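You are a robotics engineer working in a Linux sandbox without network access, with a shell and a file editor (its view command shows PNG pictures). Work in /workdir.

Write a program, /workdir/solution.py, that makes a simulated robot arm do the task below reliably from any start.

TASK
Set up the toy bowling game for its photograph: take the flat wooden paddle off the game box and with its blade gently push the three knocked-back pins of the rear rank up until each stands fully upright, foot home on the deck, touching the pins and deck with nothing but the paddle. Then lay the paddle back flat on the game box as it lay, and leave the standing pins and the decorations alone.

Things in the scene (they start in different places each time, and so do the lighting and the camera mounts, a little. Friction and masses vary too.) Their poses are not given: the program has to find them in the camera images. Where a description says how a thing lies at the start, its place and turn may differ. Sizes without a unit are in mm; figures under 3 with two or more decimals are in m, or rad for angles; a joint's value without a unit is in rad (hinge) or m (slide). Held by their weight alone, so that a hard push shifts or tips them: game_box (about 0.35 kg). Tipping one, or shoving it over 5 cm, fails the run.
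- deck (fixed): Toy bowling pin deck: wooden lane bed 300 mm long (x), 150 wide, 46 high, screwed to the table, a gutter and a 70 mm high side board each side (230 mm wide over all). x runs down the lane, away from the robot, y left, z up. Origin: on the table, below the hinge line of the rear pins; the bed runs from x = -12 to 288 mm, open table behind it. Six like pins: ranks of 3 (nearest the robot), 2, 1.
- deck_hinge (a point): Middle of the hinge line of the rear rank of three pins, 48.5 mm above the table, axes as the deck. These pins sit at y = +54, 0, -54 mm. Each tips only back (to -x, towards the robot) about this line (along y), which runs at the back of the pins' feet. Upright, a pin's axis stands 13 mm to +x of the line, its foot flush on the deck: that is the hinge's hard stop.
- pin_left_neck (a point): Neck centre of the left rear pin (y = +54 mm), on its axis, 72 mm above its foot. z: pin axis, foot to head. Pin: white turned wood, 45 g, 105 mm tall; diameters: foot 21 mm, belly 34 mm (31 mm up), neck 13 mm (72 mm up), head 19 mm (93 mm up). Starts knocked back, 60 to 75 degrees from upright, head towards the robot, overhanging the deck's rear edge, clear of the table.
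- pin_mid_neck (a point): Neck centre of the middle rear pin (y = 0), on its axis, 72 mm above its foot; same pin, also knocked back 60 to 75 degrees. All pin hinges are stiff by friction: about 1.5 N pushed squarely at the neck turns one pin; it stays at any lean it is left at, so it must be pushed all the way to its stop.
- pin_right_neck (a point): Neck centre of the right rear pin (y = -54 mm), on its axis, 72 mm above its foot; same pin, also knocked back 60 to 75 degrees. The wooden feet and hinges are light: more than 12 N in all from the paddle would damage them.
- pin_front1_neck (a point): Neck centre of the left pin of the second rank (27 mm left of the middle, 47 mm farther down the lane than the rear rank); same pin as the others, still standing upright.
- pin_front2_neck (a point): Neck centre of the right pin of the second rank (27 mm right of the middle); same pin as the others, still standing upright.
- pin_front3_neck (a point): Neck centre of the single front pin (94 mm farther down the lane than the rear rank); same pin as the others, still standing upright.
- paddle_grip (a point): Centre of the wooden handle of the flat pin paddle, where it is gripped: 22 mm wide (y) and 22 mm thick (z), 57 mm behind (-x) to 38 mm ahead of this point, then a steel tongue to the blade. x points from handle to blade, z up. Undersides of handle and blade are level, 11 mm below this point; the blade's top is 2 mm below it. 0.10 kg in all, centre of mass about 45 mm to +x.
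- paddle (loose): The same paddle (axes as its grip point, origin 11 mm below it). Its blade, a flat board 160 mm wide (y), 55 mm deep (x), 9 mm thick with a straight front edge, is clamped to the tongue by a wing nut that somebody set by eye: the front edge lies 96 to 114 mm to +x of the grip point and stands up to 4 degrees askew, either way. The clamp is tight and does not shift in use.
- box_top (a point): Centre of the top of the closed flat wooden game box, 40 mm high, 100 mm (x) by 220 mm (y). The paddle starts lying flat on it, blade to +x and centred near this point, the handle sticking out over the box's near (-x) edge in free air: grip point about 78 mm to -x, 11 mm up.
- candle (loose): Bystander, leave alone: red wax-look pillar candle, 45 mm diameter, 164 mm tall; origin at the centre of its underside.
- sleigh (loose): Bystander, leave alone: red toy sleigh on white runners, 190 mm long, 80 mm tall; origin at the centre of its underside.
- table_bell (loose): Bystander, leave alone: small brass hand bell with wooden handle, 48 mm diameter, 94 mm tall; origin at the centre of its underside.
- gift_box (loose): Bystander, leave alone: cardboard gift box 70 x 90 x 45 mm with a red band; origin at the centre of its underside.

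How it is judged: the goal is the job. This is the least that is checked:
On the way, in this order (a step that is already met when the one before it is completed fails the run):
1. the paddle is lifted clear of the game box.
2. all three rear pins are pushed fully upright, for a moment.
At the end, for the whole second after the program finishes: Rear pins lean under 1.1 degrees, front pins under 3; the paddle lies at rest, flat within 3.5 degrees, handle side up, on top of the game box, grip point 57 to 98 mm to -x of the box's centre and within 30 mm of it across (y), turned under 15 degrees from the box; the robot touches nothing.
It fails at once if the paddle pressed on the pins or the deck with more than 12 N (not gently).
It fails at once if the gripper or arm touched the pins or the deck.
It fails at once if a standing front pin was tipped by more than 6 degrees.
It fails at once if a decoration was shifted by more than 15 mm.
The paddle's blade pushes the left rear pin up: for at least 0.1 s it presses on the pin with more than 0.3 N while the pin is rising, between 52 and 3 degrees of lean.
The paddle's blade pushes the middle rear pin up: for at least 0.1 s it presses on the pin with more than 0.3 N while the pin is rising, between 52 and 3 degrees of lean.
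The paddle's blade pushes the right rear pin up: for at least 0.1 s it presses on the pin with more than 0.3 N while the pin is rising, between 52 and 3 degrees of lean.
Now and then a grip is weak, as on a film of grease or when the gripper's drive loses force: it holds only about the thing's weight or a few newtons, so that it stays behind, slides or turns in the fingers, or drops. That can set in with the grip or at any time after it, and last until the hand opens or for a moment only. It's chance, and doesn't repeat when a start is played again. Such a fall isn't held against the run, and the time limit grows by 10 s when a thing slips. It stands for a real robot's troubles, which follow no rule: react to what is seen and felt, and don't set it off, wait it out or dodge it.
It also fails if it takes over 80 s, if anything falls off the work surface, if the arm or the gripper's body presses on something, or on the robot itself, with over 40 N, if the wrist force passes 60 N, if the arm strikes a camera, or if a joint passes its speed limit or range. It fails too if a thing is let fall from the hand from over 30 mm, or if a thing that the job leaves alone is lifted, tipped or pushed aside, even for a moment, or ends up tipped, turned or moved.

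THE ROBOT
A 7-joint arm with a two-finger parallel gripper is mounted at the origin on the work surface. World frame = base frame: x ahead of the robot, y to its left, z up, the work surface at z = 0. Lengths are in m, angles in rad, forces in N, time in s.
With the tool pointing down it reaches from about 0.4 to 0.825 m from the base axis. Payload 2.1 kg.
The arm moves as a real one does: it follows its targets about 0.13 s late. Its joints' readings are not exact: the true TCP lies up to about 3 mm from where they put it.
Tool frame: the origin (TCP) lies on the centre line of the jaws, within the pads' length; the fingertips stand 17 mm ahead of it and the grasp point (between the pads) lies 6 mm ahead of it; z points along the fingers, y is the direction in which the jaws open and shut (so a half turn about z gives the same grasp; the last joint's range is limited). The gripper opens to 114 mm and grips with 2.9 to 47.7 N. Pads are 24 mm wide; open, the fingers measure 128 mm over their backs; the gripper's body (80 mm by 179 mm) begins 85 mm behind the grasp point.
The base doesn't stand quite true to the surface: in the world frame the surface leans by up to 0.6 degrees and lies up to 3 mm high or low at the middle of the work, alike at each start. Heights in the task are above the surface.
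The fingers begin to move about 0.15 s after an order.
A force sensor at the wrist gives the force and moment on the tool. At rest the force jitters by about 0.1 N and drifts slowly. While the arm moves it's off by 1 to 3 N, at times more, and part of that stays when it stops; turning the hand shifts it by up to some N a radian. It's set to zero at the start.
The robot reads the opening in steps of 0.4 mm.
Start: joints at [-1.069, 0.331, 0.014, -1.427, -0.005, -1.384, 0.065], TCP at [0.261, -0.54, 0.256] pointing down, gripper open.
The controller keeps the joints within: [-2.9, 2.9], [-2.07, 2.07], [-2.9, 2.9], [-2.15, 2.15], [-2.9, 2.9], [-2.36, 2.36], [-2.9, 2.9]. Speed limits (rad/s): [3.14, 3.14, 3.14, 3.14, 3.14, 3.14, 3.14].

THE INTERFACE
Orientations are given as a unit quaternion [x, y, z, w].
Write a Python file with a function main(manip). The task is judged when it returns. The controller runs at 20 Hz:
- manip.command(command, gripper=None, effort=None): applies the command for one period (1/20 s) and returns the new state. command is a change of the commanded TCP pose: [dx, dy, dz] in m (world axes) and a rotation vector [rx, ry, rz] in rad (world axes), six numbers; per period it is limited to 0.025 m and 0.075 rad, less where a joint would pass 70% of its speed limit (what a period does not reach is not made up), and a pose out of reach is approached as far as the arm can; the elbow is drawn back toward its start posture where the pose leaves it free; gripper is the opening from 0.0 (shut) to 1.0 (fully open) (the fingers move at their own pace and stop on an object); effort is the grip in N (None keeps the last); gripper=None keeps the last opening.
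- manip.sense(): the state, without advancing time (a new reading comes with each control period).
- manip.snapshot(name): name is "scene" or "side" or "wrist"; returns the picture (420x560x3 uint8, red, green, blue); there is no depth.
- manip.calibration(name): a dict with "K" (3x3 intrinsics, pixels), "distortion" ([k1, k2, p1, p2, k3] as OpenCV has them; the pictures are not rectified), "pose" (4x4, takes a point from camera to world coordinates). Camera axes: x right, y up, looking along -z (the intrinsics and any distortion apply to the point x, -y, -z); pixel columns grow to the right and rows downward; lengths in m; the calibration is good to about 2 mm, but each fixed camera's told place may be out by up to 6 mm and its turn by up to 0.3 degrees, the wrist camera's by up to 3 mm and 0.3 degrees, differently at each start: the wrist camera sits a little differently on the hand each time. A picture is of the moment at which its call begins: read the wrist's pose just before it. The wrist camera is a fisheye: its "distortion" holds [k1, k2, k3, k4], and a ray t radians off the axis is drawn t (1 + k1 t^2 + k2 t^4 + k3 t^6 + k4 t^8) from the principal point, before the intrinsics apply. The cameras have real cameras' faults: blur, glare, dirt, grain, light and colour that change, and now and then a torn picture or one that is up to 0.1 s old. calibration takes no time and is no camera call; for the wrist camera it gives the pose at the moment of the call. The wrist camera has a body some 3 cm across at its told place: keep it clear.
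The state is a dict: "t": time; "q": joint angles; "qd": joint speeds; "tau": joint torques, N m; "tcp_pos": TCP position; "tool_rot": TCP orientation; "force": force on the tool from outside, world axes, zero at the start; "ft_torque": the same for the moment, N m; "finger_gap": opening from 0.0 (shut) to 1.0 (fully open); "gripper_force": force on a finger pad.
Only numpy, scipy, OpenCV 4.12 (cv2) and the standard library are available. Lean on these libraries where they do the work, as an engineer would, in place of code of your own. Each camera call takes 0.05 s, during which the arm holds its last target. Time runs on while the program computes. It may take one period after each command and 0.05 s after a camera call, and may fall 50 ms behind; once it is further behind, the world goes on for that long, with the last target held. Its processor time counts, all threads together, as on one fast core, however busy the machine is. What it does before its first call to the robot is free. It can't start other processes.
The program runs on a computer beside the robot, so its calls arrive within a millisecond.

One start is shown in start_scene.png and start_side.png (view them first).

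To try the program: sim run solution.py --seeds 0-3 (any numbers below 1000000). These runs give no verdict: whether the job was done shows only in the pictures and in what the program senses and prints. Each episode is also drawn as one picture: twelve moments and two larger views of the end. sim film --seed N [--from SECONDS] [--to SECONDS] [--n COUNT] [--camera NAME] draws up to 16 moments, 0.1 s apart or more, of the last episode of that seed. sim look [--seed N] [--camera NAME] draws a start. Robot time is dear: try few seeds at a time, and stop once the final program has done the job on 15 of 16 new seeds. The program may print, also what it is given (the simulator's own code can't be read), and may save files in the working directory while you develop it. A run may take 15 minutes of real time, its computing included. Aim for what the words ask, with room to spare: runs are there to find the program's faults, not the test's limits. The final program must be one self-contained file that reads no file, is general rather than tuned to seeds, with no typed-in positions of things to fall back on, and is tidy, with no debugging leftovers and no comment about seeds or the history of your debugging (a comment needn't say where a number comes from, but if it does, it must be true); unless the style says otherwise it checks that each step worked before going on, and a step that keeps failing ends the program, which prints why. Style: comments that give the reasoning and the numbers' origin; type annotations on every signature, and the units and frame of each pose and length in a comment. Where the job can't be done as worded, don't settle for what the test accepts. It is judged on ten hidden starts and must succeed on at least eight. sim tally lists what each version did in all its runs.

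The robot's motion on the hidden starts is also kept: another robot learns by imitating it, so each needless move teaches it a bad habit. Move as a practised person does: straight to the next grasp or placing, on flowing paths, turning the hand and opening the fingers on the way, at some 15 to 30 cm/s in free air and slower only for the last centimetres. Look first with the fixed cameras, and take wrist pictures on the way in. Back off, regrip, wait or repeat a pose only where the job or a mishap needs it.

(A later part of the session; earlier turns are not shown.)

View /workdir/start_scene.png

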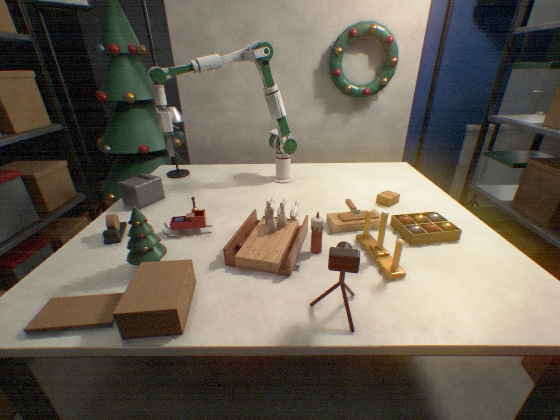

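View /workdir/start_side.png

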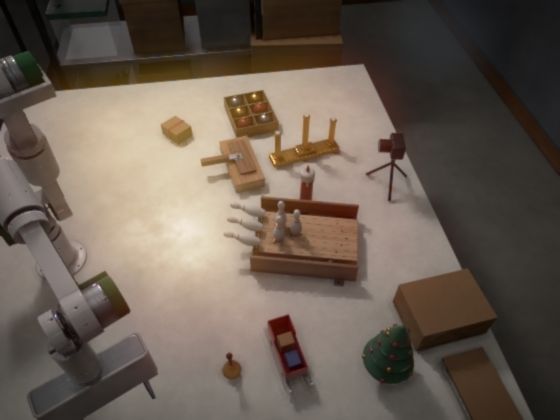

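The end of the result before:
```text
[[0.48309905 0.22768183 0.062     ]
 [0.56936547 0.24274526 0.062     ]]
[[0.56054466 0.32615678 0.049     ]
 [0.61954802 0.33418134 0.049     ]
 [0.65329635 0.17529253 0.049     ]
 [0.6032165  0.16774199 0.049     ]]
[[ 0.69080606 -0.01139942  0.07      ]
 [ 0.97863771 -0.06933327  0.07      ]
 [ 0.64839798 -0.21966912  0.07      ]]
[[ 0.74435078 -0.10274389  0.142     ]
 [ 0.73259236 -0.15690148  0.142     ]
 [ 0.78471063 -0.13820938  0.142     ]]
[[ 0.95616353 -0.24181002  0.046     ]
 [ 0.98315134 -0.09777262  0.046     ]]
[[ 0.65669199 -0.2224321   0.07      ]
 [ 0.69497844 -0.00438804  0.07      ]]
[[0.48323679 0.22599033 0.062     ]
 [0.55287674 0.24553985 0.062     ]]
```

```bash
cd /workdir; cat > dev/explore.py <<'E'
import numpy as np, cv2, pickle, os, time
from scipy.spatial.transform import Rotation as R
def down(yaw): return R.from_euler('z',yaw)*R.from_euler('x',np.pi)
def main(m):
    log=[];pics=[]
    s=m.sense(); C={'p':s['tcp_pos'].copy(),'r':R.from_quat(s['tool_rot'])}
    def step(p,r,g=None,e=None):
        s=m.command(np.r_[p-C['p'],(r*C['r'].inv()).as_rotvec()],g,e);C['p']=p.copy();C['r']=r
        s=dict(s);s['cp']=p.copy();s['cr']=r.as_quat();log.append(s);return s
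    def go(p,yaw,T,g=None,e=None):
        p0=C['p'];r0=C['r'];v=(down(yaw)*r0.inv()).as_rotvec();n=int(T*20);p=np.array(p)
        for i in range(1,n+1):
            u=i/n;u=u**3*(10-15*u+6*u*u);step(p0+(p-p0)*u,R.from_rotvec(v*u)*r0,g,e)
    def wait(T,g=None,e=None):
        for i in range(int(T*20)):step(C['p'],C['r'],g,e)
    def pic(tag,cams=('wrist',)):
        for c in cams:
            cal=m.calibration(c);s=m.sense();pics.append(dict(tag=tag,cam=c,cal=cal,s=s,im=m.snapshot(c)))
    py=np.radians(12);G=np.array([.539,.239,0]);dy=np.radians(-11.3);D=np.array([.682,-.117,0])
    ex=np.array([np.cos(dy),np.sin(dy),0]);Z=np.array([0,0,1.])
    go([.56,-.12,.24],-.3,2);wait(.3);pic('over')
    go(G+Z*.14,py,2,.5);wait(.3);pic('hover')
    go(G+Z*.09,py,.7);wait(.3);pic('hover2')
    go(G+Z*.060,py,.7);wait(.3);pic('open')
    wait(1.2,0,47);pic('closed')
    go(G+Z*.13,py,1);wait(.3);pic('lift',('wrist','side'))
    go(D-ex*.23+Z*.13,dy,2);wait(.3);pic('pre0')
    go(D-ex*.23+Z*.073,dy,1);wait(.5);pic('pre',('wrist','side','scene'))
    go(D-ex*.185+Z*.073,dy,1);wait(.5);pic('under',('wrist','side','scene'))
    # edge top corner 105 ahead, 8 below the TCP
    f0=log[-1]['force'].copy()
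    for i,a in enumerate(np.radians(np.linspace(78,10,100))):
        step(D+ex*(-.105-.082*np.sin(a))+Z*(.0485+.008+.082*np.cos(a)),down(dy))
        if i in(30,60):wait(.3);pic('arc')
    wait(.5);pic('arcend',('wrist','side'))
    for i in range(140):
        s=step(C['p']+ex*.00025,down(dy))
        if (s['force']-f0)@ex<-9:break
    wait(.5);pic('stop',('wrist','side'))
    go(C['p']-ex*.02,dy,1);wait(.5);pic('back',('wrist','side','scene'))
    pickle.dump((log,pics),open('data/e0.pkl','wb'))
E
sim run dev/explore.py --seeds 0; ls pics; python3 -c "
import pickle,numpy as np,cv2
from scipy.spatial.transform import Rotation as R
np.set_printoptions(precision=2,suppress=True,linewidth=200)
log,pics=pickle.load(open('data/e0.pkl','rb'))
for i,s in enumerate(log):
  if i%4==0 or i>len(log)-75:print('%.2f'%s['t'],s['cp']*1e3,(s['tcp_pos']-s['cp'])*1e3,np.degrees((R.from_quat(s['tool_rot'])*R.from_quat(s['cr']).inv()).as_rotvec()),s['force'],s['ft_torque']*10,'%.1f %.1f'%(s['finger_gap']*114,s['gripper_force']))
W=[p['im'][...,::-1] for p in pics if p['cam']=='wrist'];W+=[W[0]*0]*(15-len(W))
cv2.imwrite('pics/a.png',np.vstack([np.hstack(W[i:i+3]) for i in range(0,15,3)]))
"
```

View /workdir/pics/a.png

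```text
seed 0: ran (30.9 s)
  peaks (forces smoothed over 0.04 s; joint_speed as a share of its limit): {'wrist_N': 9.7, 'joint_speed': 0.41}
seed 0 drawn, picture: /workdir/pics/film_2_0.png
1 run
a.png
b.png
film_2_0.png
look_1.png
look_2.png
look_3.png
look_4.png
look_5.png
look_6.png
look_7.png
look_8.png
look_9.png
0.05 [ 262.56 -539.16  251.08] [ 0.   -0.06 -0.03] [ 0. -0. -0.] [ 0.35 -0.05 -0.01] [-0.03 -0.1   0.02] 114.2 0.0
0.25 [ 267.29 -532.49  250.9 ] [-4.79 -6.53  0.57] [-0.06  0.03 -0.72] [-0.24 -0.6  -0.29] [-0.57  0.34  0.04] 114.2 0.0
0.45 [ 285.99 -506.14  250.2 ] [-14.82 -18.84   3.4 ] [-0.2   0.02 -2.15] [-0.04 -0.24  0.94] [-0.35  0.35  0.01] 114.2 0.0
0.65 [ 321.32 -456.35  248.89] [-22.91 -31.63   5.03] [-0.25 -0.09 -3.51] [-1.21  1.67  0.02] [-0.2   0.29  0.01] 114.2 0.0
0.85 [ 370.05 -387.69  247.07] [-30.18 -42.4    5.79] [-0.26 -0.14 -4.73] [-0.33 -2.37  0.22] [-0.13  0.2  -0.03] 114.2 0.0
1.05 [ 425.18 -309.99  245.02] [-34.38 -48.29   6.18] [-0.27 -0.17 -5.46] [-0.98  0.3   0.7 ] [-0.17  0.44  0.08] 114.2 0.0
1.25 [ 478.13 -235.37  243.05] [-30.5  -43.44   6.18] [-0.21 -0.23 -4.9 ] [-1.79  0.16 -0.06] [-0.07  0.38  0.09] 114.2 0.0
1.45 [ 520.85 -175.18  241.46] [-27.03 -30.82   5.58] [-0.11  0.05 -3.59] [-1.46 -1.94 -0.35] [0.26 0.46 0.11] 114.2 0.0
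1.65 [ 547.95 -136.98  240.45] [-16.76 -17.58   5.31] [-0.16 -0.29 -2.09] [-0.83  1.22  1.4 ] [0.38 0.27 0.11] 114.2 0.0
1.85 [ 558.88 -121.58  240.04] [-7.52 -5.11  5.05] [-0.17 -0.29 -0.63] [-0.74 -0.55 -0.65] [-0.05  0.4   0.09] 114.2 0.0
2.05 [ 560. -120.  240.] [-1.85 -0.03  4.63] [-0.18 -0.27 -0.02] [-1.05 -0.05 -0.38] [0.2  0.37 0.08] 114.2 0.0
2.25 [ 560. -120.  240.] [-1.72 -2.21  4.46] [-0.2  -0.25 -0.21] [-1.62 -0.09  0.  ] [0.06 0.55 0.06] 114.2 0.0
2.50 [ 559.92 -118.65  239.62] [-2.05 -5.04  4.77] [-0.19 -0.22 -0.47] [-1.72 -0.38 -0.44] [-0.03  0.55  0.15] 114.2 0.0
2.70 [ 559.15 -105.46  235.95] [ -0.62 -11.67   8.01] [-0.15 -0.2  -0.97] [-1.77  0.01 -0.6 ] [-0.3   0.64  0.15] 92.9 0.0
2.90 [557.24 -72.75 226.84] [  1.43 -21.89   9.34] [-0.1  -0.27 -1.76] [-0.93 -1.54  0.46] [-0.2   0.42  0.04] 65.8 0.0
3.10 [554.22 -21.2  212.48] [  1.37 -33.01  12.65] [-0.1  -0.27 -2.72] [-0.29  0.97  0.8 ] [-0.23  0.49  0.05] 57.1 0.0
3.30 [550.48  42.7  194.68] [  2.   -39.02  14.67] [-0.03 -0.29 -3.26] [-1.3  -1.81 -0.72] [-0.19  0.66  0.21] 57.1 0.0
3.50 [546.59 109.23 176.15] [  2.12 -38.95  17.32] [-0.   -0.52 -3.26] [-0.52 -0.1  -1.77] [-0.12  0.63  0.15] 57.1 0.0
3.70 [543.15 168.03 159.77] [  0.97 -28.94  16.12] [ 0.18 -0.53 -2.36] [-2.22 -1.41  0.8 ] [0.36 0.87 0.19] 57.1 0.0
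3.90 [540.66 210.67 147.89] [ -2.96 -20.08  11.03] [ 0.07 -0.21 -1.53] [-1.79 -1.52 -1.95] [0.11 0.82 0.12] 57.1 0.0
4.10 [539.34 233.24 141.61] [-3.93 -7.73  7.82] [ 0.12 -0.22 -0.5 ] [-1.74 -1.26 -0.2 ] [0.22 0.77 0.19] 57.1 0.0
4.30 [539.   238.95 140.02] [-2.29 -1.56  5.29] [ 0.02 -0.29 -0.07] [-1.92 -1.05 -0.13] [-0.04  0.64  0.19] 57.1 0.0
4.50 [539. 239. 140.] [-1.01 -1.74  4.54] [-0.04 -0.31 -0.14] [-2.07 -1.   -0.34] [-0.11  0.73  0.17] 57.1 0.0
4.75 [539.   239.   139.84] [ 0.15 -4.47  4.63] [-0.08 -0.31 -0.4 ] [-2.32 -1.4   0.11] [-0.24  0.78  0.24] 57.1 0.0
4.95 [539.   239.   127.68] [-0.41 -1.05 14.08] [-0.01 -0.34 -0.1 ] [-1.89 -0.95 -0.03] [-0.25  0.72  0.23] 57.1 0.0
5.15 [539.   239.   102.32] [-0.51  4.06 20.08] [ 0.27 -0.49  0.29] [-4.55 -1.47 -1.53] [0.05 0.94 0.27] 57.1 0.0
5.35 [539.   239.    90.16] [-1.16  0.26  9.82] [ 0.04 -0.29  0.04] [-1.99 -0.94  0.33] [-0.1   0.76  0.17] 57.1 0.0
5.55 [539. 239.  90.] [-1.07 -0.59  4.68] [ 0.02 -0.31 -0.03] [-2.02 -0.95  0.35] [-0.22  0.63  0.22] 57.1 0.0
5.80 [539.  239.   89.9] [-2.41 -1.45  3.6 ] [-0.06 -0.18 -0.04] [-1.96 -0.9  -0.13] [-0.16  0.69  0.22] 57.1 0.0
6.00 [539.   239.    82.61] [-1.85 -1.26  9.09] [-0.03 -0.23 -0.06] [-1.53 -0.52  0.5 ] [-0.09  0.77  0.21] 57.1 0.0
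6.20 [539.   239.    67.39] [ 0.92  0.19 14.51] [ 0.13 -0.52 -0.07] [-2.19 -1.13  0.5 ] [-0.17  0.59  0.19] 57.1 0.0
6.40 [539.  239.   60.1] [-0.57 -0.54  7.98] [ 0.04 -0.33 -0.06] [-2.33 -1.06 -0.77] [-0.19  0.7   0.21] 57.1 0.0
6.60 [539. 239.  60.] [-0.98 -0.78  4.67] [ 0.01 -0.31 -0.06] [-2.27 -1.15 -0.08] [-0.1   0.68  0.23] 57.1 0.0
6.85 [539. 239.  60.] [-1.96 -1.25  3.89] [-0.03 -0.22 -0.05] [-1.95 -0.87  0.  ] [-0.13  0.68  0.21] 57.1 0.0
7.05 [539. 239.  60.] [-2.61 -1.62  3.42] [-0.08 -0.15 -0.05] [-2.26 -1.15 -0.18] [-0.15  0.85  0.26] 48.7 0.0
7.25 [539. 239.  60.] [-1.82 -0.85  3.96] [-0.01 -0.23  0.58] [-2.64 -0.13 -1.85] [1.18 1.37 2.81] 22.5 34.2
7.45 [539. 239.  60.] [-1.7  -1.14  4.05] [-0.03 -0.22  0.04] [-2.13 -1.15 -1.1 ] [-0.24  0.98  0.23] 22.1 45.4
7.65 [539. 239.  60.] [-1.77 -1.23  4.26] [-0.05 -0.19  0.01] [-2.11 -1.17 -1.32] [-0.24  0.9   0.15] 22.1 45.4
7.85 [539. 239.  60.] [-2.11 -1.42  4.36] [-0.09 -0.12 -0.03] [-1.88 -0.89 -1.38] [-0.11  0.85  0.18] 22.1 45.4
8.10 [539.   239.    60.08] [-1.54 -1.09  4.32] [-0.03 -0.22 -0.25] [-1.83 -0.66 -1.15] [-0.12  1.09  0.16] 22.1 45.4
8.30 [539.   239.    67.25] [-1.33 -0.95 -1.83] [-0.03 -0.21 -0.18] [-1.87 -1.17 -1.23] [-0.24  1.17  0.2 ] 22.1 45.4
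8.50 [539.   239.    88.48] [ -1.7   -1.13 -10.72] [-0.09 -0.09 -0.12] [-2.2  -0.75 -1.67] [-0.15  1.16  0.14] 22.1 45.4
8.70 [539.   239.   113.54] [ -0.95  -0.84 -10.  ] [-0.01 -0.27 -0.09] [-2.28 -2.1  -0.83] [-0.18  1.22  0.13] 22.1 45.4
8.90 [539.   239.   128.14] [-0.78 -0.74 -2.59] [ 0.03 -0.35 -0.07] [-2.1  -1.78 -1.43] [-0.32  1.17  0.16] 22.1 45.4
9.10 [539. 239. 130.] [-1.05 -0.83  3.79] [ 0.02 -0.32 -0.07] [-2.51 -1.1  -1.33] [-0.31  1.17  0.15] 22.1 45.4
9.30 [539. 239. 130.] [-1.25 -0.91  4.42] [ 0.   -0.29 -0.06] [-2.17 -1.13 -1.35] [-0.27  1.18  0.15] 22.1 45.4
9.60 [538.69 237.83 130.  ] [-0.86  0.23  4.82] [ 0.02 -0.32  0.02] [-1.9  -1.17 -1.12] [-0.26  1.21  0.24] 22.1 45.4
9.80 [535.66 226.4  130.  ] [3.11 8.95 5.7 ] [ 0.16 -0.58  0.6 ] [-1.99 -0.6  -0.99] [-0.04  0.97  0.14] 22.1 45.4
10.00 [528.14 198.08 130.  ] [ 4.32 18.75  5.  ] [ 0.08 -0.45  1.42] [-2.15  1.05 -2.17] [0.09 1.22 0.25] 22.1 45.4
10.20 [516.28 153.43 130.  ] [ 6.51 26.26  4.84] [-0.   -0.38  2.  ] [-2.6   1.01 -2.36] [0.08 1.12 0.23] 22.1 45.4
10.40 [501.59  98.08 130.  ] [ 7.96 31.02  4.97] [-0.06 -0.33  2.35] [-2.93  0.39 -0.49] [0.14 1.01 0.18] 22.1 45.4
10.60 [486.29  40.46 130.  ] [ 7.29 31.19  4.95] [-0.12 -0.17  2.37] [-0.82 -1.68 -1.23] [-0.    0.86  0.22] 22.1 45.4
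10.80 [472.78 -10.47 130.  ] [ 5.91 26.53  4.96] [-0.12 -0.16  1.98] [-3.85 -3.15 -0.64] [-0.08  1.02  0.1 ] 22.1 45.4
11.00 [462.97 -47.39 130.  ] [ 3.64 17.06  4.82] [-0.12 -0.21  1.2 ] [-1.6  -1.16 -1.98] [-0.25  1.2   0.2 ] 22.1 45.4
11.20 [457.78 -66.94 130.  ] [1.34 8.55 4.57] [-0.11 -0.25  0.6 ] [-3.03  0.48 -2.12] [-0.17  1.16  0.15] 22.1 45.4
11.40 [456.47 -71.89 130.  ] [-0.57  1.43  4.46] [-0.11 -0.26  0.11] [-1.66 -0.79 -1.56] [-0.03  1.04  0.06] 22.1 45.4
11.60 [456.46 -71.93 130.  ] [-1.34 -1.24  4.48] [-0.09 -0.27 -0.16] [-1.74 -0.26 -1.31] [0.06 1.02 0.11] 22.1 45.4
11.85 [456.46 -71.93 129.93] [-1.02 -0.06  4.55] [-0.1  -0.28  0.05] [-1.76 -0.69 -1.15] [0.07 0.96 0.02] 22.1 45.4
12.05 [456.46 -71.93 124.1 ] [-0.81 -0.14  9.31] [-0.1  -0.37  0.04] [-1.72 -0.26 -1.77] [0.08 1.08 0.14] 22.1 45.4
12.25 [456.46 -71.93 106.81] [-0.69 -0.9  16.28] [-0.13 -0.45 -0.05] [-1.68  0.73 -1.01] [0.22 1.08 0.07] 22.1 45.4
12.45 [456.46 -71.93  86.4 ] [-1.06 -0.92 16.22] [-0.12 -0.32 -0.06] [-3.21 -0.1  -0.26] [0.11 1.08 0.09] 22.1 45.4
12.65 [456.46 -71.93  74.52] [-1.31 -0.91 10.33] [-0.11 -0.24 -0.07] [-1.58 -0.11 -1.14] [0.13 1.   0.1 ] 22.1 45.4
12.85 [456.46 -71.93  73.  ] [-1.18 -0.92  5.07] [-0.11 -0.26 -0.06] [-1.84 -0.37 -1.22] [0.13 0.99 0.09] 22.1 45.4
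13.05 [456.46 -71.93  73.  ] [-0.96 -0.88  4.61] [-0.11 -0.3  -0.06] [-1.54 -0.61 -1.1 ] [0.07 0.95 0.06] 22.1 45.4
13.25 [456.46 -71.93  73.  ] [-1.05 -0.8   4.48] [-0.1  -0.28 -0.05] [-1.58 -0.52 -1.07] [0.06 0.89 0.08] 22.1 45.4
13.60 [457.63 -72.17  73.  ] [-2.26 -0.49  4.38] [-0.09 -0.27 -0.06] [-1.85 -0.51 -1.1 ] [0.13 0.99 0.07] 22.1 45.4
13.80 [466.84 -74.01  73.  ] [-9.42  0.33  3.02] [-0.11 -0.07 -0.08] [-2.51 -1.3  -0.58] [0.17 1.16 0.09] 22.1 45.4
14.00 [482.63 -77.16  73.  ] [-11.03   0.94   3.95] [-0.12 -0.21 -0.06] [-2.14  0.33 -0.15] [0.16 0.97 0.11] 22.1 45.4
14.20 [496.02 -79.84  73.  ] [-8.38  0.53  4.27] [-0.12 -0.27 -0.06] [-1.79 -0.1  -1.27] [0.02 1.01 0.13] 22.1 45.4
14.40 [500.54 -80.74  73.  ] [-3.15 -0.41  4.35] [-0.1  -0.28 -0.08] [-1.25 -1.17 -1.44] [-0.03  0.84  0.08] 22.1 45.4
14.60 [500.59 -80.75  73.  ] [-1.3  -0.71  4.37] [-0.09 -0.26 -0.05] [-1.83 -0.29 -1.24] [-0.03  1.06  0.08] 22.1 45.4
14.80 [500.59 -80.75  73.  ] [-1.   -0.83  4.14] [-0.11 -0.24 -0.05] [-1.85 -0.46 -1.37] [0.02 1.08 0.06] 22.1 45.4
15.15 [500.38 -80.71  73.55] [-0.38 -0.95  3.36] [-0.12 -0.22 -0.05] [-2.14 -0.31 -1.51] [0.02 1.05 0.14] 22.1 45.4
15.35 [501.27 -80.89  77.37] [-1.91 -0.71  1.7 ] [-0.11 -0.2  -0.05] [-1.5  -0.76 -1.75] [0.04 0.98 0.16] 22.1 45.4
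15.55 [502.34 -81.1   81.15] [-2.77 -0.67  1.52] [-0.1  -0.17 -0.07] [-1.86 -1.09 -1.79] [-0.01  1.04  0.13] 22.1 45.4
15.75 [503.59 -81.35  84.87] [-2.18 -0.7   2.1 ] [-0.11 -0.24 -0.06] [-1.   -0.53 -1.48] [0.1  1.   0.09] 22.1 45.4
15.95 [505.01 -81.63  88.53] [-2.06 -0.7   2.28] [-0.11 -0.27 -0.06] [-1.65  0.13 -1.55] [0.15 1.05 0.1 ] 22.1 45.4
16.15 [506.6  -81.95  92.11] [-2.86 -0.61  1.8 ] [-0.1  -0.16 -0.  ] [-1.71 -0.34 -3.02] [-0.43  2.8   0.13] 22.1 45.4
16.35 [508.36 -82.3   95.61] [-3.58 -0.37  1.58] [-0.06 -0.07 -0.02] [-3.   -0.49 -3.37] [1.   5.64 0.19] 22.1 45.4
16.55 [510.28 -82.69  99.02] [-2.96 -0.48  2.02] [-0.09 -0.17 -0.  ] [-3.1   0.14 -3.56] [0.94 5.61 0.1 ] 22.1 45.4
16.75 [511.3  -82.89 100.69] [-1.58 -0.77  3.85] [-0.11 -0.26  0.01] [-3.16  0.11 -3.17] [1.03 5.74 0.12] 22.1 45.4
16.95 [511.3  -82.89 100.69] [-1.19 -0.86  4.44] [-0.11 -0.26  0.01] [-2.88 -0.37 -3.48] [0.87 5.77 0.13] 22.1 45.4
17.20 [513.45 -83.32 103.95] [-2.55 -0.59  2.54] [-0.11 -0.24  0.02] [-2.88 -0.45 -3.64] [0.97 5.93 0.12] 22.1 45.4
17.40 [515.76 -83.78 107.1 ] [-2.58 -0.57  2.63] [-0.11 -0.26  0.03] [-3.49 -0.29 -3.61] [0.93 6.59 0.12] 22.1 45.4
17.60 [518.21 -84.27 110.13] [-3.35 -0.58  2.47] [-0.09 -0.18 -0.43] [-3.81  0.47 -5.24] [1.61 8.46 0.18] 21.7 46.9
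17.80 [520.8  -84.79 113.04] [-3.17 -0.83  3.05] [-0.12 -0.25 -0.28] [-3.94 -0.15 -3.71] [ 0.93  9.11 -0.04] 21.7 46.9
18.00 [523.53 -85.33 115.83] [-2.79 -1.08  3.92] [-0.12 -0.37 -0.2 ] [-4.41  0.23 -4.28] [ 0.87  8.92 -0.09] 21.7 46.9
18.20 [526.38 -85.9  118.47] [-2.85 -1.11  3.99] [-0.11 -0.36 -0.16] [-4.81 -0.73 -4.31] [ 0.84  9.47 -0.09] 21.7 46.9
18.40 [529.35 -86.5  120.97] [-2.94 -0.87  3.4 ] [-0.11 -0.3  -0.11] [-4.41 -0.12 -3.49] [ 0.8   9.44 -0.15] 21.7 46.9
18.60 [530.88 -86.8  122.17] [-1.55 -1.03  4.21] [-0.11 -0.3  -0.07] [-4.95  0.17 -3.36] [ 0.86  9.28 -0.13] 21.7 46.9
18.80 [530.88 -86.8  122.17] [-1.11 -1.04  4.47] [-0.11 -0.28 -0.06] [-4.75 -0.02 -3.7 ] [ 0.81  9.41 -0.13] 21.7 46.9
19.05 [534.02 -87.43 124.45] [-3.06 -0.61  3.15] [-0.11 -0.25 -0.07] [-4.61 -0.49 -3.54] [ 0.87  9.58 -0.26] 21.7 46.9
19.25 [537.27 -88.08 126.57] [-3.02 -0.58  3.32] [-0.11 -0.28 -0.07] [-5.49  0.   -3.18] [ 0.95  9.62 -0.09] 21.7 46.9
19.45 [540.61 -88.75 128.53] [-3.04 -0.54  3.4 ] [-0.11 -0.28 -0.06] [-5.24  0.26 -3.04] [ 0.89  9.59 -0.21] 21.7 46.9
19.65 [544.04 -89.43 130.33] [-3.07 -0.46  3.49] [-0.11 -0.28 -0.06] [-4.88  0.48 -2.68] [ 1.05  9.58 -0.08] 21.7 46.9
19.85 [547.55 -90.13 131.95] [-3.06 -0.41  3.6 ] [-0.11 -0.28 -0.05] [-5.32 -0.36 -3.3 ] [ 1.08  9.57 -0.04] 21.7 46.9
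20.05 [551.13 -90.85 133.41] [-3.1  -0.38  3.72] [-0.11 -0.29 -0.05] [-5.22 -0.16 -3.02] [1.24 9.46 0.02] 21.7 46.9
20.25 [554.78 -91.58 134.68] [-3.12 -0.34  3.83] [-0.11 -0.29 -0.05] [-5.19 -0.   -2.65] [1.13 9.33 0.03] 21.7 46.9
20.45 [558.48 -92.32 135.78] [-3.12 -0.32  3.95] [-0.11 -0.29 -0.04] [-5.16  0.32 -2.43] [1.14 9.21 0.02] 21.7 46.9
20.65 [562.23 -93.07 136.69] [-3.17 -0.28  4.05] [-0.11 -0.29 -0.04] [-4.74 -0.12 -2.42] [ 1.1   9.02 -0.01] 21.7 46.9
20.85 [565.07 -93.64 137.25] [-2.19 -0.45  4.33] [-0.11 -0.3  -0.04] [-5.01 -0.22 -1.38] [1.1  8.95 0.08] 21.7 46.9
21.05 [565.07 -93.64 137.25] [-0.99 -0.7   4.56] [-0.12 -0.3  -0.04] [-5.16  0.1  -1.9 ] [1.07 8.77 0.11] 21.7 46.9
21.25 [565.07 -93.64 137.25] [-0.93 -0.68  4.5 ] [-0.11 -0.29 -0.04] [-5.04  0.14 -2.02] [1.12 8.86 0.05] 21.7 46.9
21.55 [565.81 -93.78 137.25] [-1.57 -0.53  4.47] [-0.11 -0.28 -0.04] [-5.3   0.39 -1.8 ] [ 1.1   8.53 -0.05] 21.7 46.9
21.75 [566.79 -93.98 137.25] [-1.8  -0.48  4.46] [-0.11 -0.27 -0.03] [-5.08  0.81 -1.96] [1.24 8.73 0.05] 21.7 46.9
21.95 [567.77 -94.17 137.25] [-1.68 -0.45  4.46] [-0.11 -0.27 -0.03] [-5.02  0.29 -1.67] [1.21 8.75 0.04] 21.7 46.9
22.15 [568.75 -94.37 137.25] [-1.61 -0.47  4.49] [-0.11 -0.28 -0.03] [-5.16  0.31 -2.  ] [1.19 8.74 0.11] 21.7 46.9
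22.35 [569.73 -94.57 137.25] [-1.62 -0.63  4.49] [-0.11 -0.28  0.05] [-5.19  0.66 -1.79] [1.3  8.59 0.17] 21.7 46.9
22.55 [570.71 -94.76 137.25] [-1.64 -0.74  4.49] [-0.11 -0.28  0.12] [-5.12  0.18 -1.97] [1.27 8.57 0.15] 21.7 46.9
22.75 [571.69 -94.96 137.25] [-1.65 -0.75  4.5 ] [-0.11 -0.28  0.12] [-5.04  0.31 -1.66] [1.32 8.44 0.22] 21.7 46.9
22.95 [572.67 -95.15 137.25] [-1.62 -0.63  4.47] [-0.1  -0.28  0.03] [-5.26  0.61 -1.52] [1.53 8.35 0.3 ] 21.7 46.9
23.15 [573.65 -95.35 137.25] [-1.62 -0.61  4.49] [-0.1  -0.28 -0.01] [-4.98  0.39 -1.57] [1.58 8.45 0.28] 21.7 46.9
23.35 [574.63 -95.55 137.25] [-1.63 -0.61  4.45] [-0.1  -0.28 -0.03] [-4.95  0.63 -1.52] [1.83 8.28 0.36] 21.7 46.9
23.55 [575.61 -95.74 137.25] [-1.64 -0.64  4.47] [-0.1  -0.28 -0.04] [-4.84  0.64 -1.35] [1.91 8.3  0.41] 21.7 46.9
23.75 [576.59 -95.94 137.25] [-1.63 -0.66  4.47] [-0.11 -0.28 -0.04] [-5.36  0.51 -1.44] [1.95 8.34 0.5 ] 21.7 46.9
23.95 [577.58 -96.13 137.25] [-1.64 -0.69  4.48] [-0.11 -0.28 -0.05] [-4.64  0.45 -1.64] [1.99 8.21 0.51] 21.7 46.9
24.15 [578.56 -96.33 137.25] [-1.67 -0.74  4.47] [-0.11 -0.28 -0.06] [-4.91  0.61 -1.35] [2.   8.16 0.53] 21.7 46.9
24.35 [579.54 -96.53 137.25] [-1.64 -0.75  4.48] [-0.11 -0.28 -0.06] [-4.78  0.34 -1.2 ] [1.93 8.04 0.52] 21.7 46.9
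24.55 [580.52 -96.72 137.25] [-1.65 -0.77  4.46] [-0.11 -0.28 -0.06] [-4.9   0.55 -1.26] [2.18 8.07 0.56] 21.7 46.9
24.75 [581.5  -96.92 137.25] [-1.67 -0.77  4.45] [-0.11 -0.28 -0.06] [-5.53  0.57 -1.33] [2.16 8.18 0.56] 21.7 46.9
24.95 [582.48 -97.11 137.25] [-1.63 -0.76  4.49] [-0.11 -0.28 -0.06] [-5.03  0.64 -1.39] [2.11 7.98 0.53] 21.7 46.9
25.15 [583.46 -97.31 137.25] [-1.64 -0.75  4.49] [-0.11 -0.28 -0.06] [-5.05  0.38 -1.39] [2.13 7.99 0.56] 21.7 46.9
25.35 [584.44 -97.51 137.25] [-1.65 -0.75  4.48] [-0.11 -0.28 -0.06] [-5.46  0.52 -1.29] [2.24 7.93 0.57] 21.7 46.9
25.55 [585.42 -97.7  137.25] [-1.66 -0.76  4.47] [-0.11 -0.28 -0.06] [-4.92  0.28 -1.26] [2.14 7.94 0.52] 21.7 46.9
25.70 [586.16 -97.85 137.25] [-1.68 -0.74  4.45] [-0.11 -0.28 -0.06] [-5.18  0.34 -0.9 ] [2.13 7.99 0.59] 21.7 46.9
25.75 [586.4  -97.9  137.25] [-1.69 -0.73  4.42] [-0.11 -0.27 -0.06] [-5.15  0.57 -0.66] [2.28 7.92 0.53] 21.7 46.9
25.80 [586.65 -97.95 137.25] [-1.68 -0.73  4.45] [-0.11 -0.28 -0.06] [-5.26  0.45 -1.15] [2.26 7.92 0.46] 21.7 46.9
25.85 [586.89 -98.   137.25] [-1.69 -0.74  4.44] [-0.11 -0.27 -0.06] [-4.97  0.37 -1.02] [2.32 7.98 0.57] 21.7 46.9
25.90 [587.14 -98.04 137.25] [-1.69 -0.74  4.44] [-0.11 -0.27 -0.06] [-5.03  0.67 -1.21] [2.28 8.02 0.58] 21.7 46.9
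25.95 [587.38 -98.09 137.25] [-1.7  -0.73  4.44] [-0.11 -0.27 -0.06] [-4.82  0.59 -0.92] [2.22 7.92 0.49] 21.7 46.9
26.00 [587.63 -98.14 137.25] [-1.68 -0.69  4.44] [-0.11 -0.27 -0.06] [-5.03  0.5  -0.97] [2.29 7.86 0.53] 21.7 46.9
26.05 [587.87 -98.19 137.25] [-1.85 -0.71  4.41] [-0.11 -0.25 -0.07] [-5.31  0.58 -0.81] [2.41 8.52 0.48] 21.7 46.9
26.10 [588.12 -98.24 137.25] [-2.   -0.62  4.36] [-0.09 -0.22 -0.08] [-5.5   0.68 -0.42] [2.71 9.05 0.34] 21.7 46.9
26.15 [588.36 -98.29 137.25] [-2.18 -0.55  4.32] [-0.09 -0.2  -0.09] [-5.74  0.63 -0.78] [2.81 9.68 0.23] 21.7 46.9
26.20 [588.61 -98.34 137.25] [-2.34 -0.51  4.27] [-0.08 -0.18 -0.11] [-6.4   0.74 -0.9 ] [ 2.96 10.25  0.07] 21.7 46.9
26.25 [588.85 -98.39 137.25] [-2.46 -0.46  4.23] [-0.07 -0.16 -0.18] [-6.44  0.95 -0.6 ] [ 3.27 10.86  0.04] 21.7 46.9
26.30 [589.1  -98.44 137.25] [-2.56 -0.3   4.12] [-0.06 -0.14 -0.29] [-6.53  1.4  -1.27] [ 3.63 11.36  0.09] 21.7 46.9
26.35 [589.34 -98.49 137.25] [-2.6  -0.17  4.06] [-0.05 -0.14 -0.43] [-6.7   1.1  -0.98] [ 3.84 11.69  0.09] 21.7 46.9
26.40 [589.59 -98.53 137.25] [-2.65 -0.    4.04] [-0.04 -0.13 -0.56] [-6.72  0.99 -0.92] [ 3.98 12.04  0.  ] 21.7 46.9
26.45 [589.83 -98.58 137.25] [-2.84  0.01  3.97] [-0.04 -0.1  -0.56] [-7.31  1.28 -0.86] [ 3.98 12.44 -0.08] 21.7 46.9
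26.50 [590.08 -98.63 137.25] [-3.03  0.06  3.92] [-0.03 -0.07 -0.57] [-7.64  1.51 -0.53] [ 4.21 12.87 -0.21] 21.7 46.9
26.55 [590.32 -98.68 137.25] [-3.19  0.02  3.88] [-0.03 -0.04 -0.59] [-7.67  1.34 -1.02] [ 3.97 13.4  -0.5 ] 21.7 46.9
26.60 [590.57 -98.73 137.25] [-3.43  0.02  3.8 ] [-0.02 -0.01 -0.59] [-8.17  1.5  -0.59] [ 4.18 13.73 -0.49] 21.7 46.9
26.65 [590.81 -98.78 137.25] [-3.61  0.02  3.73] [-0.02  0.01 -0.6 ] [-8.15  1.57 -0.69] [ 4.25 14.19 -0.56] 21.7 46.9
26.70 [591.06 -98.83 137.25] [-3.8   0.07  3.67] [-0.01  0.04 -0.62] [-8.44  1.78 -0.81] [ 4.27 14.65 -0.78] 21.7 46.9
26.75 [591.3  -98.88 137.25] [-3.99  0.03  3.61] [-0.01  0.07 -0.62] [-8.57  1.39 -0.75] [ 4.41 14.99 -0.77] 21.7 46.9
26.80 [591.55 -98.93 137.25] [-4.17  0.07  3.55] [-0.    0.1  -0.63] [-8.86  1.45 -0.58] [ 4.51 15.41 -0.88] 21.7 46.9
26.85 [591.79 -98.98 137.25] [-4.34  0.11  3.52] [ 0.    0.12 -0.66] [-9.43  1.68 -0.61] [ 4.39 15.91 -1.13] 21.7 46.9
26.90 [592.04 -99.02 137.25] [-4.55  0.08  3.39] [ 0.01  0.15 -0.66] [-9.3   1.55 -0.7 ] [ 4.58 16.27 -1.05] 21.7 46.9
26.95 [592.28 -99.07 137.25] [-4.72  0.11  3.35] [ 0.01  0.17 -0.68] [-9.41  1.68 -0.56] [ 4.73 16.71 -1.2 ] 21.7 46.9
27.00 [592.53 -99.12 137.25] [-4.91  0.16  3.3 ] [ 0.02  0.2  -0.7 ] [-9.8   1.85 -0.32] [ 4.79 17.11 -1.36] 21.7 46.9
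27.05 [592.77 -99.17 137.25] [-5.11  0.16  3.22] [ 0.03  0.23 -0.71] [-9.75  1.78 -0.44] [ 4.92 17.43 -1.39] 21.7 46.9
27.10 [593.02 -99.22 137.25] [-5.3   0.19  3.16] [ 0.03  0.26 -0.72] [-9.58  2.12 -0.4 ] [ 5.07 17.81 -1.42] 21.7 46.9
27.15 [593.27 -99.27 137.25] [-5.46  0.21  3.11] [ 0.04  0.28 -0.74] [-9.82  1.84 -0.5 ] [ 4.93 18.32 -1.64] 21.7 46.9
27.20 [593.51 -99.32 137.25] [-5.67  0.19  3.  ] [ 0.04  0.31 -0.75] [-10.38   2.02  -0.29] [ 5.28 18.71 -1.64] 21.7 46.9
27.25 [593.76 -99.37 137.25] [-5.84  0.27  2.97] [ 0.05  0.34 -0.77] [-10.23   2.09  -0.61] [ 5.24 19.1  -1.8 ] 21.7 46.9
27.30 [594.   -99.42 137.25] [-6.04  0.25  2.88] [ 0.05  0.36 -0.78] [-10.22   2.19  -0.77] [ 5.38 19.44 -1.84] 21.7 46.9
27.35 [594.25 -99.46 137.25] [-6.23  0.28  2.82] [ 0.06  0.39 -0.79] [-10.63   2.39  -0.5 ] [ 5.52 20.   -1.95] 21.7 46.9
27.40 [594.25 -99.46 137.25] [-6.16  0.31  2.8 ] [ 0.07  0.42 -0.81] [-10.85   2.43  -0.04] [ 5.68 20.4  -2.05] 21.7 46.9
27.45 [594.25 -99.46 137.25] [-6.09  0.27  2.74] [ 0.07  0.43 -0.82] [-10.85   2.29  -0.19] [ 5.45 20.56 -2.25] 21.7 46.9
27.50 [594.25 -99.46 137.25] [-6.08  0.16  2.65] [ 0.07  0.44 -0.83] [-10.77   2.58  -0.29] [ 5.67 20.49 -2.13] 21.7 46.9
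27.55 [594.25 -99.46 137.25] [-6.08  0.17  2.61] [ 0.07  0.45 -0.83] [-10.96   2.43  -0.38] [ 5.6  20.59 -2.14] 21.7 46.9
27.60 [594.25 -99.46 137.25] [-6.1   0.14  2.59] [ 0.07  0.45 -0.83] [-10.91   2.37  -0.33] [ 5.62 20.62 -2.15] 21.7 46.9
27.65 [594.25 -99.46 137.25] [-6.09  0.14  2.57] [ 0.07  0.45 -0.83] [-10.9    2.38  -0.38] [ 5.65 20.68 -2.15] 21.7 46.9
27.70 [594.25 -99.46 137.25] [-6.08  0.12  2.58] [ 0.07  0.45 -0.83] [-10.92   2.34  -0.41] [ 5.6  20.68 -2.17] 21.7 46.9
27.75 [594.25 -99.46 137.25] [-6.09  0.14  2.58] [ 0.07  0.45 -0.83] [-11.01   2.39  -0.38] [ 5.61 20.7  -2.04] 21.7 46.9
27.80 [594.25 -99.46 137.25] [-6.07  0.13  2.59] [ 0.07  0.45 -0.83] [-10.95   2.48  -0.32] [ 5.63 20.71 -2.14] 21.7 46.9
27.85 [594.25 -99.46 137.25] [-6.09  0.16  2.56] [ 0.07  0.46 -0.83] [-11.15   2.47  -0.34] [ 5.6  20.65 -2.15] 21.7 46.9
28.00 [594.22 -99.46 137.25] [-6.06  0.12  2.57] [ 0.07  0.46 -0.83] [-11.05   2.47  -0.29] [ 5.6  20.71 -2.13] 21.7 46.9
28.05 [594.08 -99.43 137.25] [-5.91  0.09  2.58] [ 0.07  0.46 -0.83] [-11.13   2.42  -0.24] [ 5.59 20.79 -2.16] 21.7 46.9
28.10 [593.72 -99.36 137.25] [-5.54  0.02  2.58] [ 0.07  0.45 -0.83] [-11.     2.42  -0.24] [ 5.6  20.75 -2.08] 21.7 46.9
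28.15 [593.11 -99.24 137.25] [-4.93 -0.07  2.57] [ 0.07  0.46 -0.83] [-10.96   2.38  -0.53] [ 5.7  20.75 -2.08] 21.7 46.9
28.20 [592.22 -99.06 137.25] [-4.06 -0.27  2.56] [ 0.07  0.46 -0.83] [-11.12   2.46  -0.44] [ 5.66 20.76 -2.14] 21.7 46.9
28.25 [591.05 -98.83 137.25] [-2.87 -0.47  2.58] [ 0.07  0.46 -0.83] [-11.04   2.4   -0.43] [ 5.59 20.81 -2.06] 21.7 46.9
28.30 [589.63 -98.54 137.25] [-1.49 -0.79  2.56] [ 0.07  0.45 -0.84] [-10.89   2.64  -0.2 ] [ 5.62 20.4  -2.12] 21.7 46.9
28.35 [588.02 -98.22 137.25] [ 0.05 -1.11  2.51] [ 0.05  0.36 -0.83] [-9.64  2.22 -0.81] [ 5.14 17.98 -2.07] 21.7 46.9
28.40 [586.27 -97.87 137.25] [ 1.68 -1.49  2.54] [ 0.03  0.21 -0.82] [-8.08  1.7  -1.15] [ 4.54 15.2  -1.89] 21.7 46.9
28.45 [584.44 -97.51 137.25] [ 3.32 -1.91  2.65] [ 0.    0.03 -0.8 ] [-6.63  1.16 -2.22] [ 4.12 11.98 -1.67] 21.7 46.9
28.50 [582.61 -97.14 137.25] [ 4.82 -2.32  2.8 ] [-0.05 -0.16 -0.76] [-4.99 -0.09 -2.6 ] [ 2.27  8.79 -1.54] 21.7 46.9
28.55 [580.86 -96.79 137.25] [ 5.97 -2.83  3.29] [-0.11 -0.36 -0.59] [-3.65 -0.53 -2.52] [ 0.84  5.54 -0.96] 21.7 46.9
28.60 [579.25 -96.47 137.25] [ 6.84 -3.24  4.13] [-0.17 -0.57 -0.4 ] [-1.72 -0.44 -2.34] [ 0.24  1.93 -0.14] 21.7 46.9
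28.65 [577.83 -96.19 137.25] [ 7.12 -3.3   4.98] [-0.21 -0.72 -0.3 ] [-0.75 -0.33 -0.92] [0.13 0.54 0.1 ] 21.7 46.9
28.70 [576.66 -95.95 137.25] [ 6.02 -2.93  5.31] [-0.22 -0.66 -0.23] [-1.14 -0.4  -0.37] [0.02 0.74 0.11] 21.7 46.9
28.75 [575.77 -95.77 137.25] [ 4.45 -2.29  5.25] [-0.18 -0.55 -0.18] [-2.6  -0.38 -0.86] [0.5  1.16 0.11] 21.7 46.9
28.80 [575.16 -95.65 137.25] [ 3.31 -1.94  5.19] [-0.18 -0.51 -0.15] [-1.7  -0.65 -0.93] [0.27 1.07 0.14] 21.7 46.9
28.85 [574.8  -95.58 137.25] [ 2.19 -1.64  5.1 ] [-0.17 -0.47 -0.12] [-1.91 -0.77 -1.53] [0.2  1.13 0.13] 21.7 46.9
28.90 [574.66 -95.55 137.25] [ 1.24 -1.44  5.04] [-0.16 -0.43 -0.11] [-1.8  -0.71 -1.19] [0.16 1.15 0.13] 21.7 46.9
28.95 [574.63 -95.55 137.25] [ 0.49 -1.24  4.96] [-0.15 -0.4  -0.1 ] [-1.57 -0.09 -1.03] [0.12 1.05 0.07] 21.7 46.9
29.00 [574.63 -95.55 137.25] [ 0.02 -1.08  4.87] [-0.14 -0.38 -0.09] [-1.18 -0.52 -0.88] [0.07 1.07 0.09] 21.7 46.9
29.05 [574.63 -95.55 137.25] [-0.3  -0.98  4.76] [-0.14 -0.36 -0.08] [-1.67 -0.28 -1.17] [0.07 1.05 0.08] 21.7 46.9
29.10 [574.63 -95.55 137.25] [-0.48 -0.93  4.71] [-0.13 -0.35 -0.07] [-1.47 -0.41 -1.13] [0.14 0.98 0.06] 21.7 46.9
29.15 [574.63 -95.55 137.25] [-0.57 -0.88  4.66] [-0.13 -0.34 -0.07] [-1.41 -0.7  -1.27] [0.06 0.99 0.07] 21.7 46.9
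29.20 [574.63 -95.55 137.25] [-0.66 -0.87  4.59] [-0.13 -0.34 -0.06] [-1.59 -0.77 -1.19] [0.07 0.96 0.09] 21.7 46.9
29.25 [574.63 -95.55 137.25] [-0.72 -0.85  4.55] [-0.12 -0.33 -0.06] [-1.81 -0.45 -1.29] [0.04 0.99 0.08] 21.7 46.9
29.30 [574.63 -95.55 137.25] [-0.76 -0.85  4.52] [-0.12 -0.33 -0.06] [-1.61 -0.53 -1.36] [0.12 0.93 0.13] 21.7 46.9
29.35 [574.63 -95.55 137.25] [-0.78 -0.85  4.51] [-0.12 -0.32 -0.06] [-1.52 -0.43 -1.01] [0.02 0.99 0.12] 21.7 46.9
29.40 [574.63 -95.55 137.25] [-0.82 -0.87  4.5 ] [-0.12 -0.32 -0.06] [-1.61 -0.59 -1.27] [0.06 0.97 0.13] 21.7 46.9
29.45 [574.63 -95.55 137.25] [-0.83 -0.87  4.49] [-0.12 -0.32 -0.06] [-1.69 -0.42 -1.33] [0.05 0.97 0.04] 21.7 46.9
```

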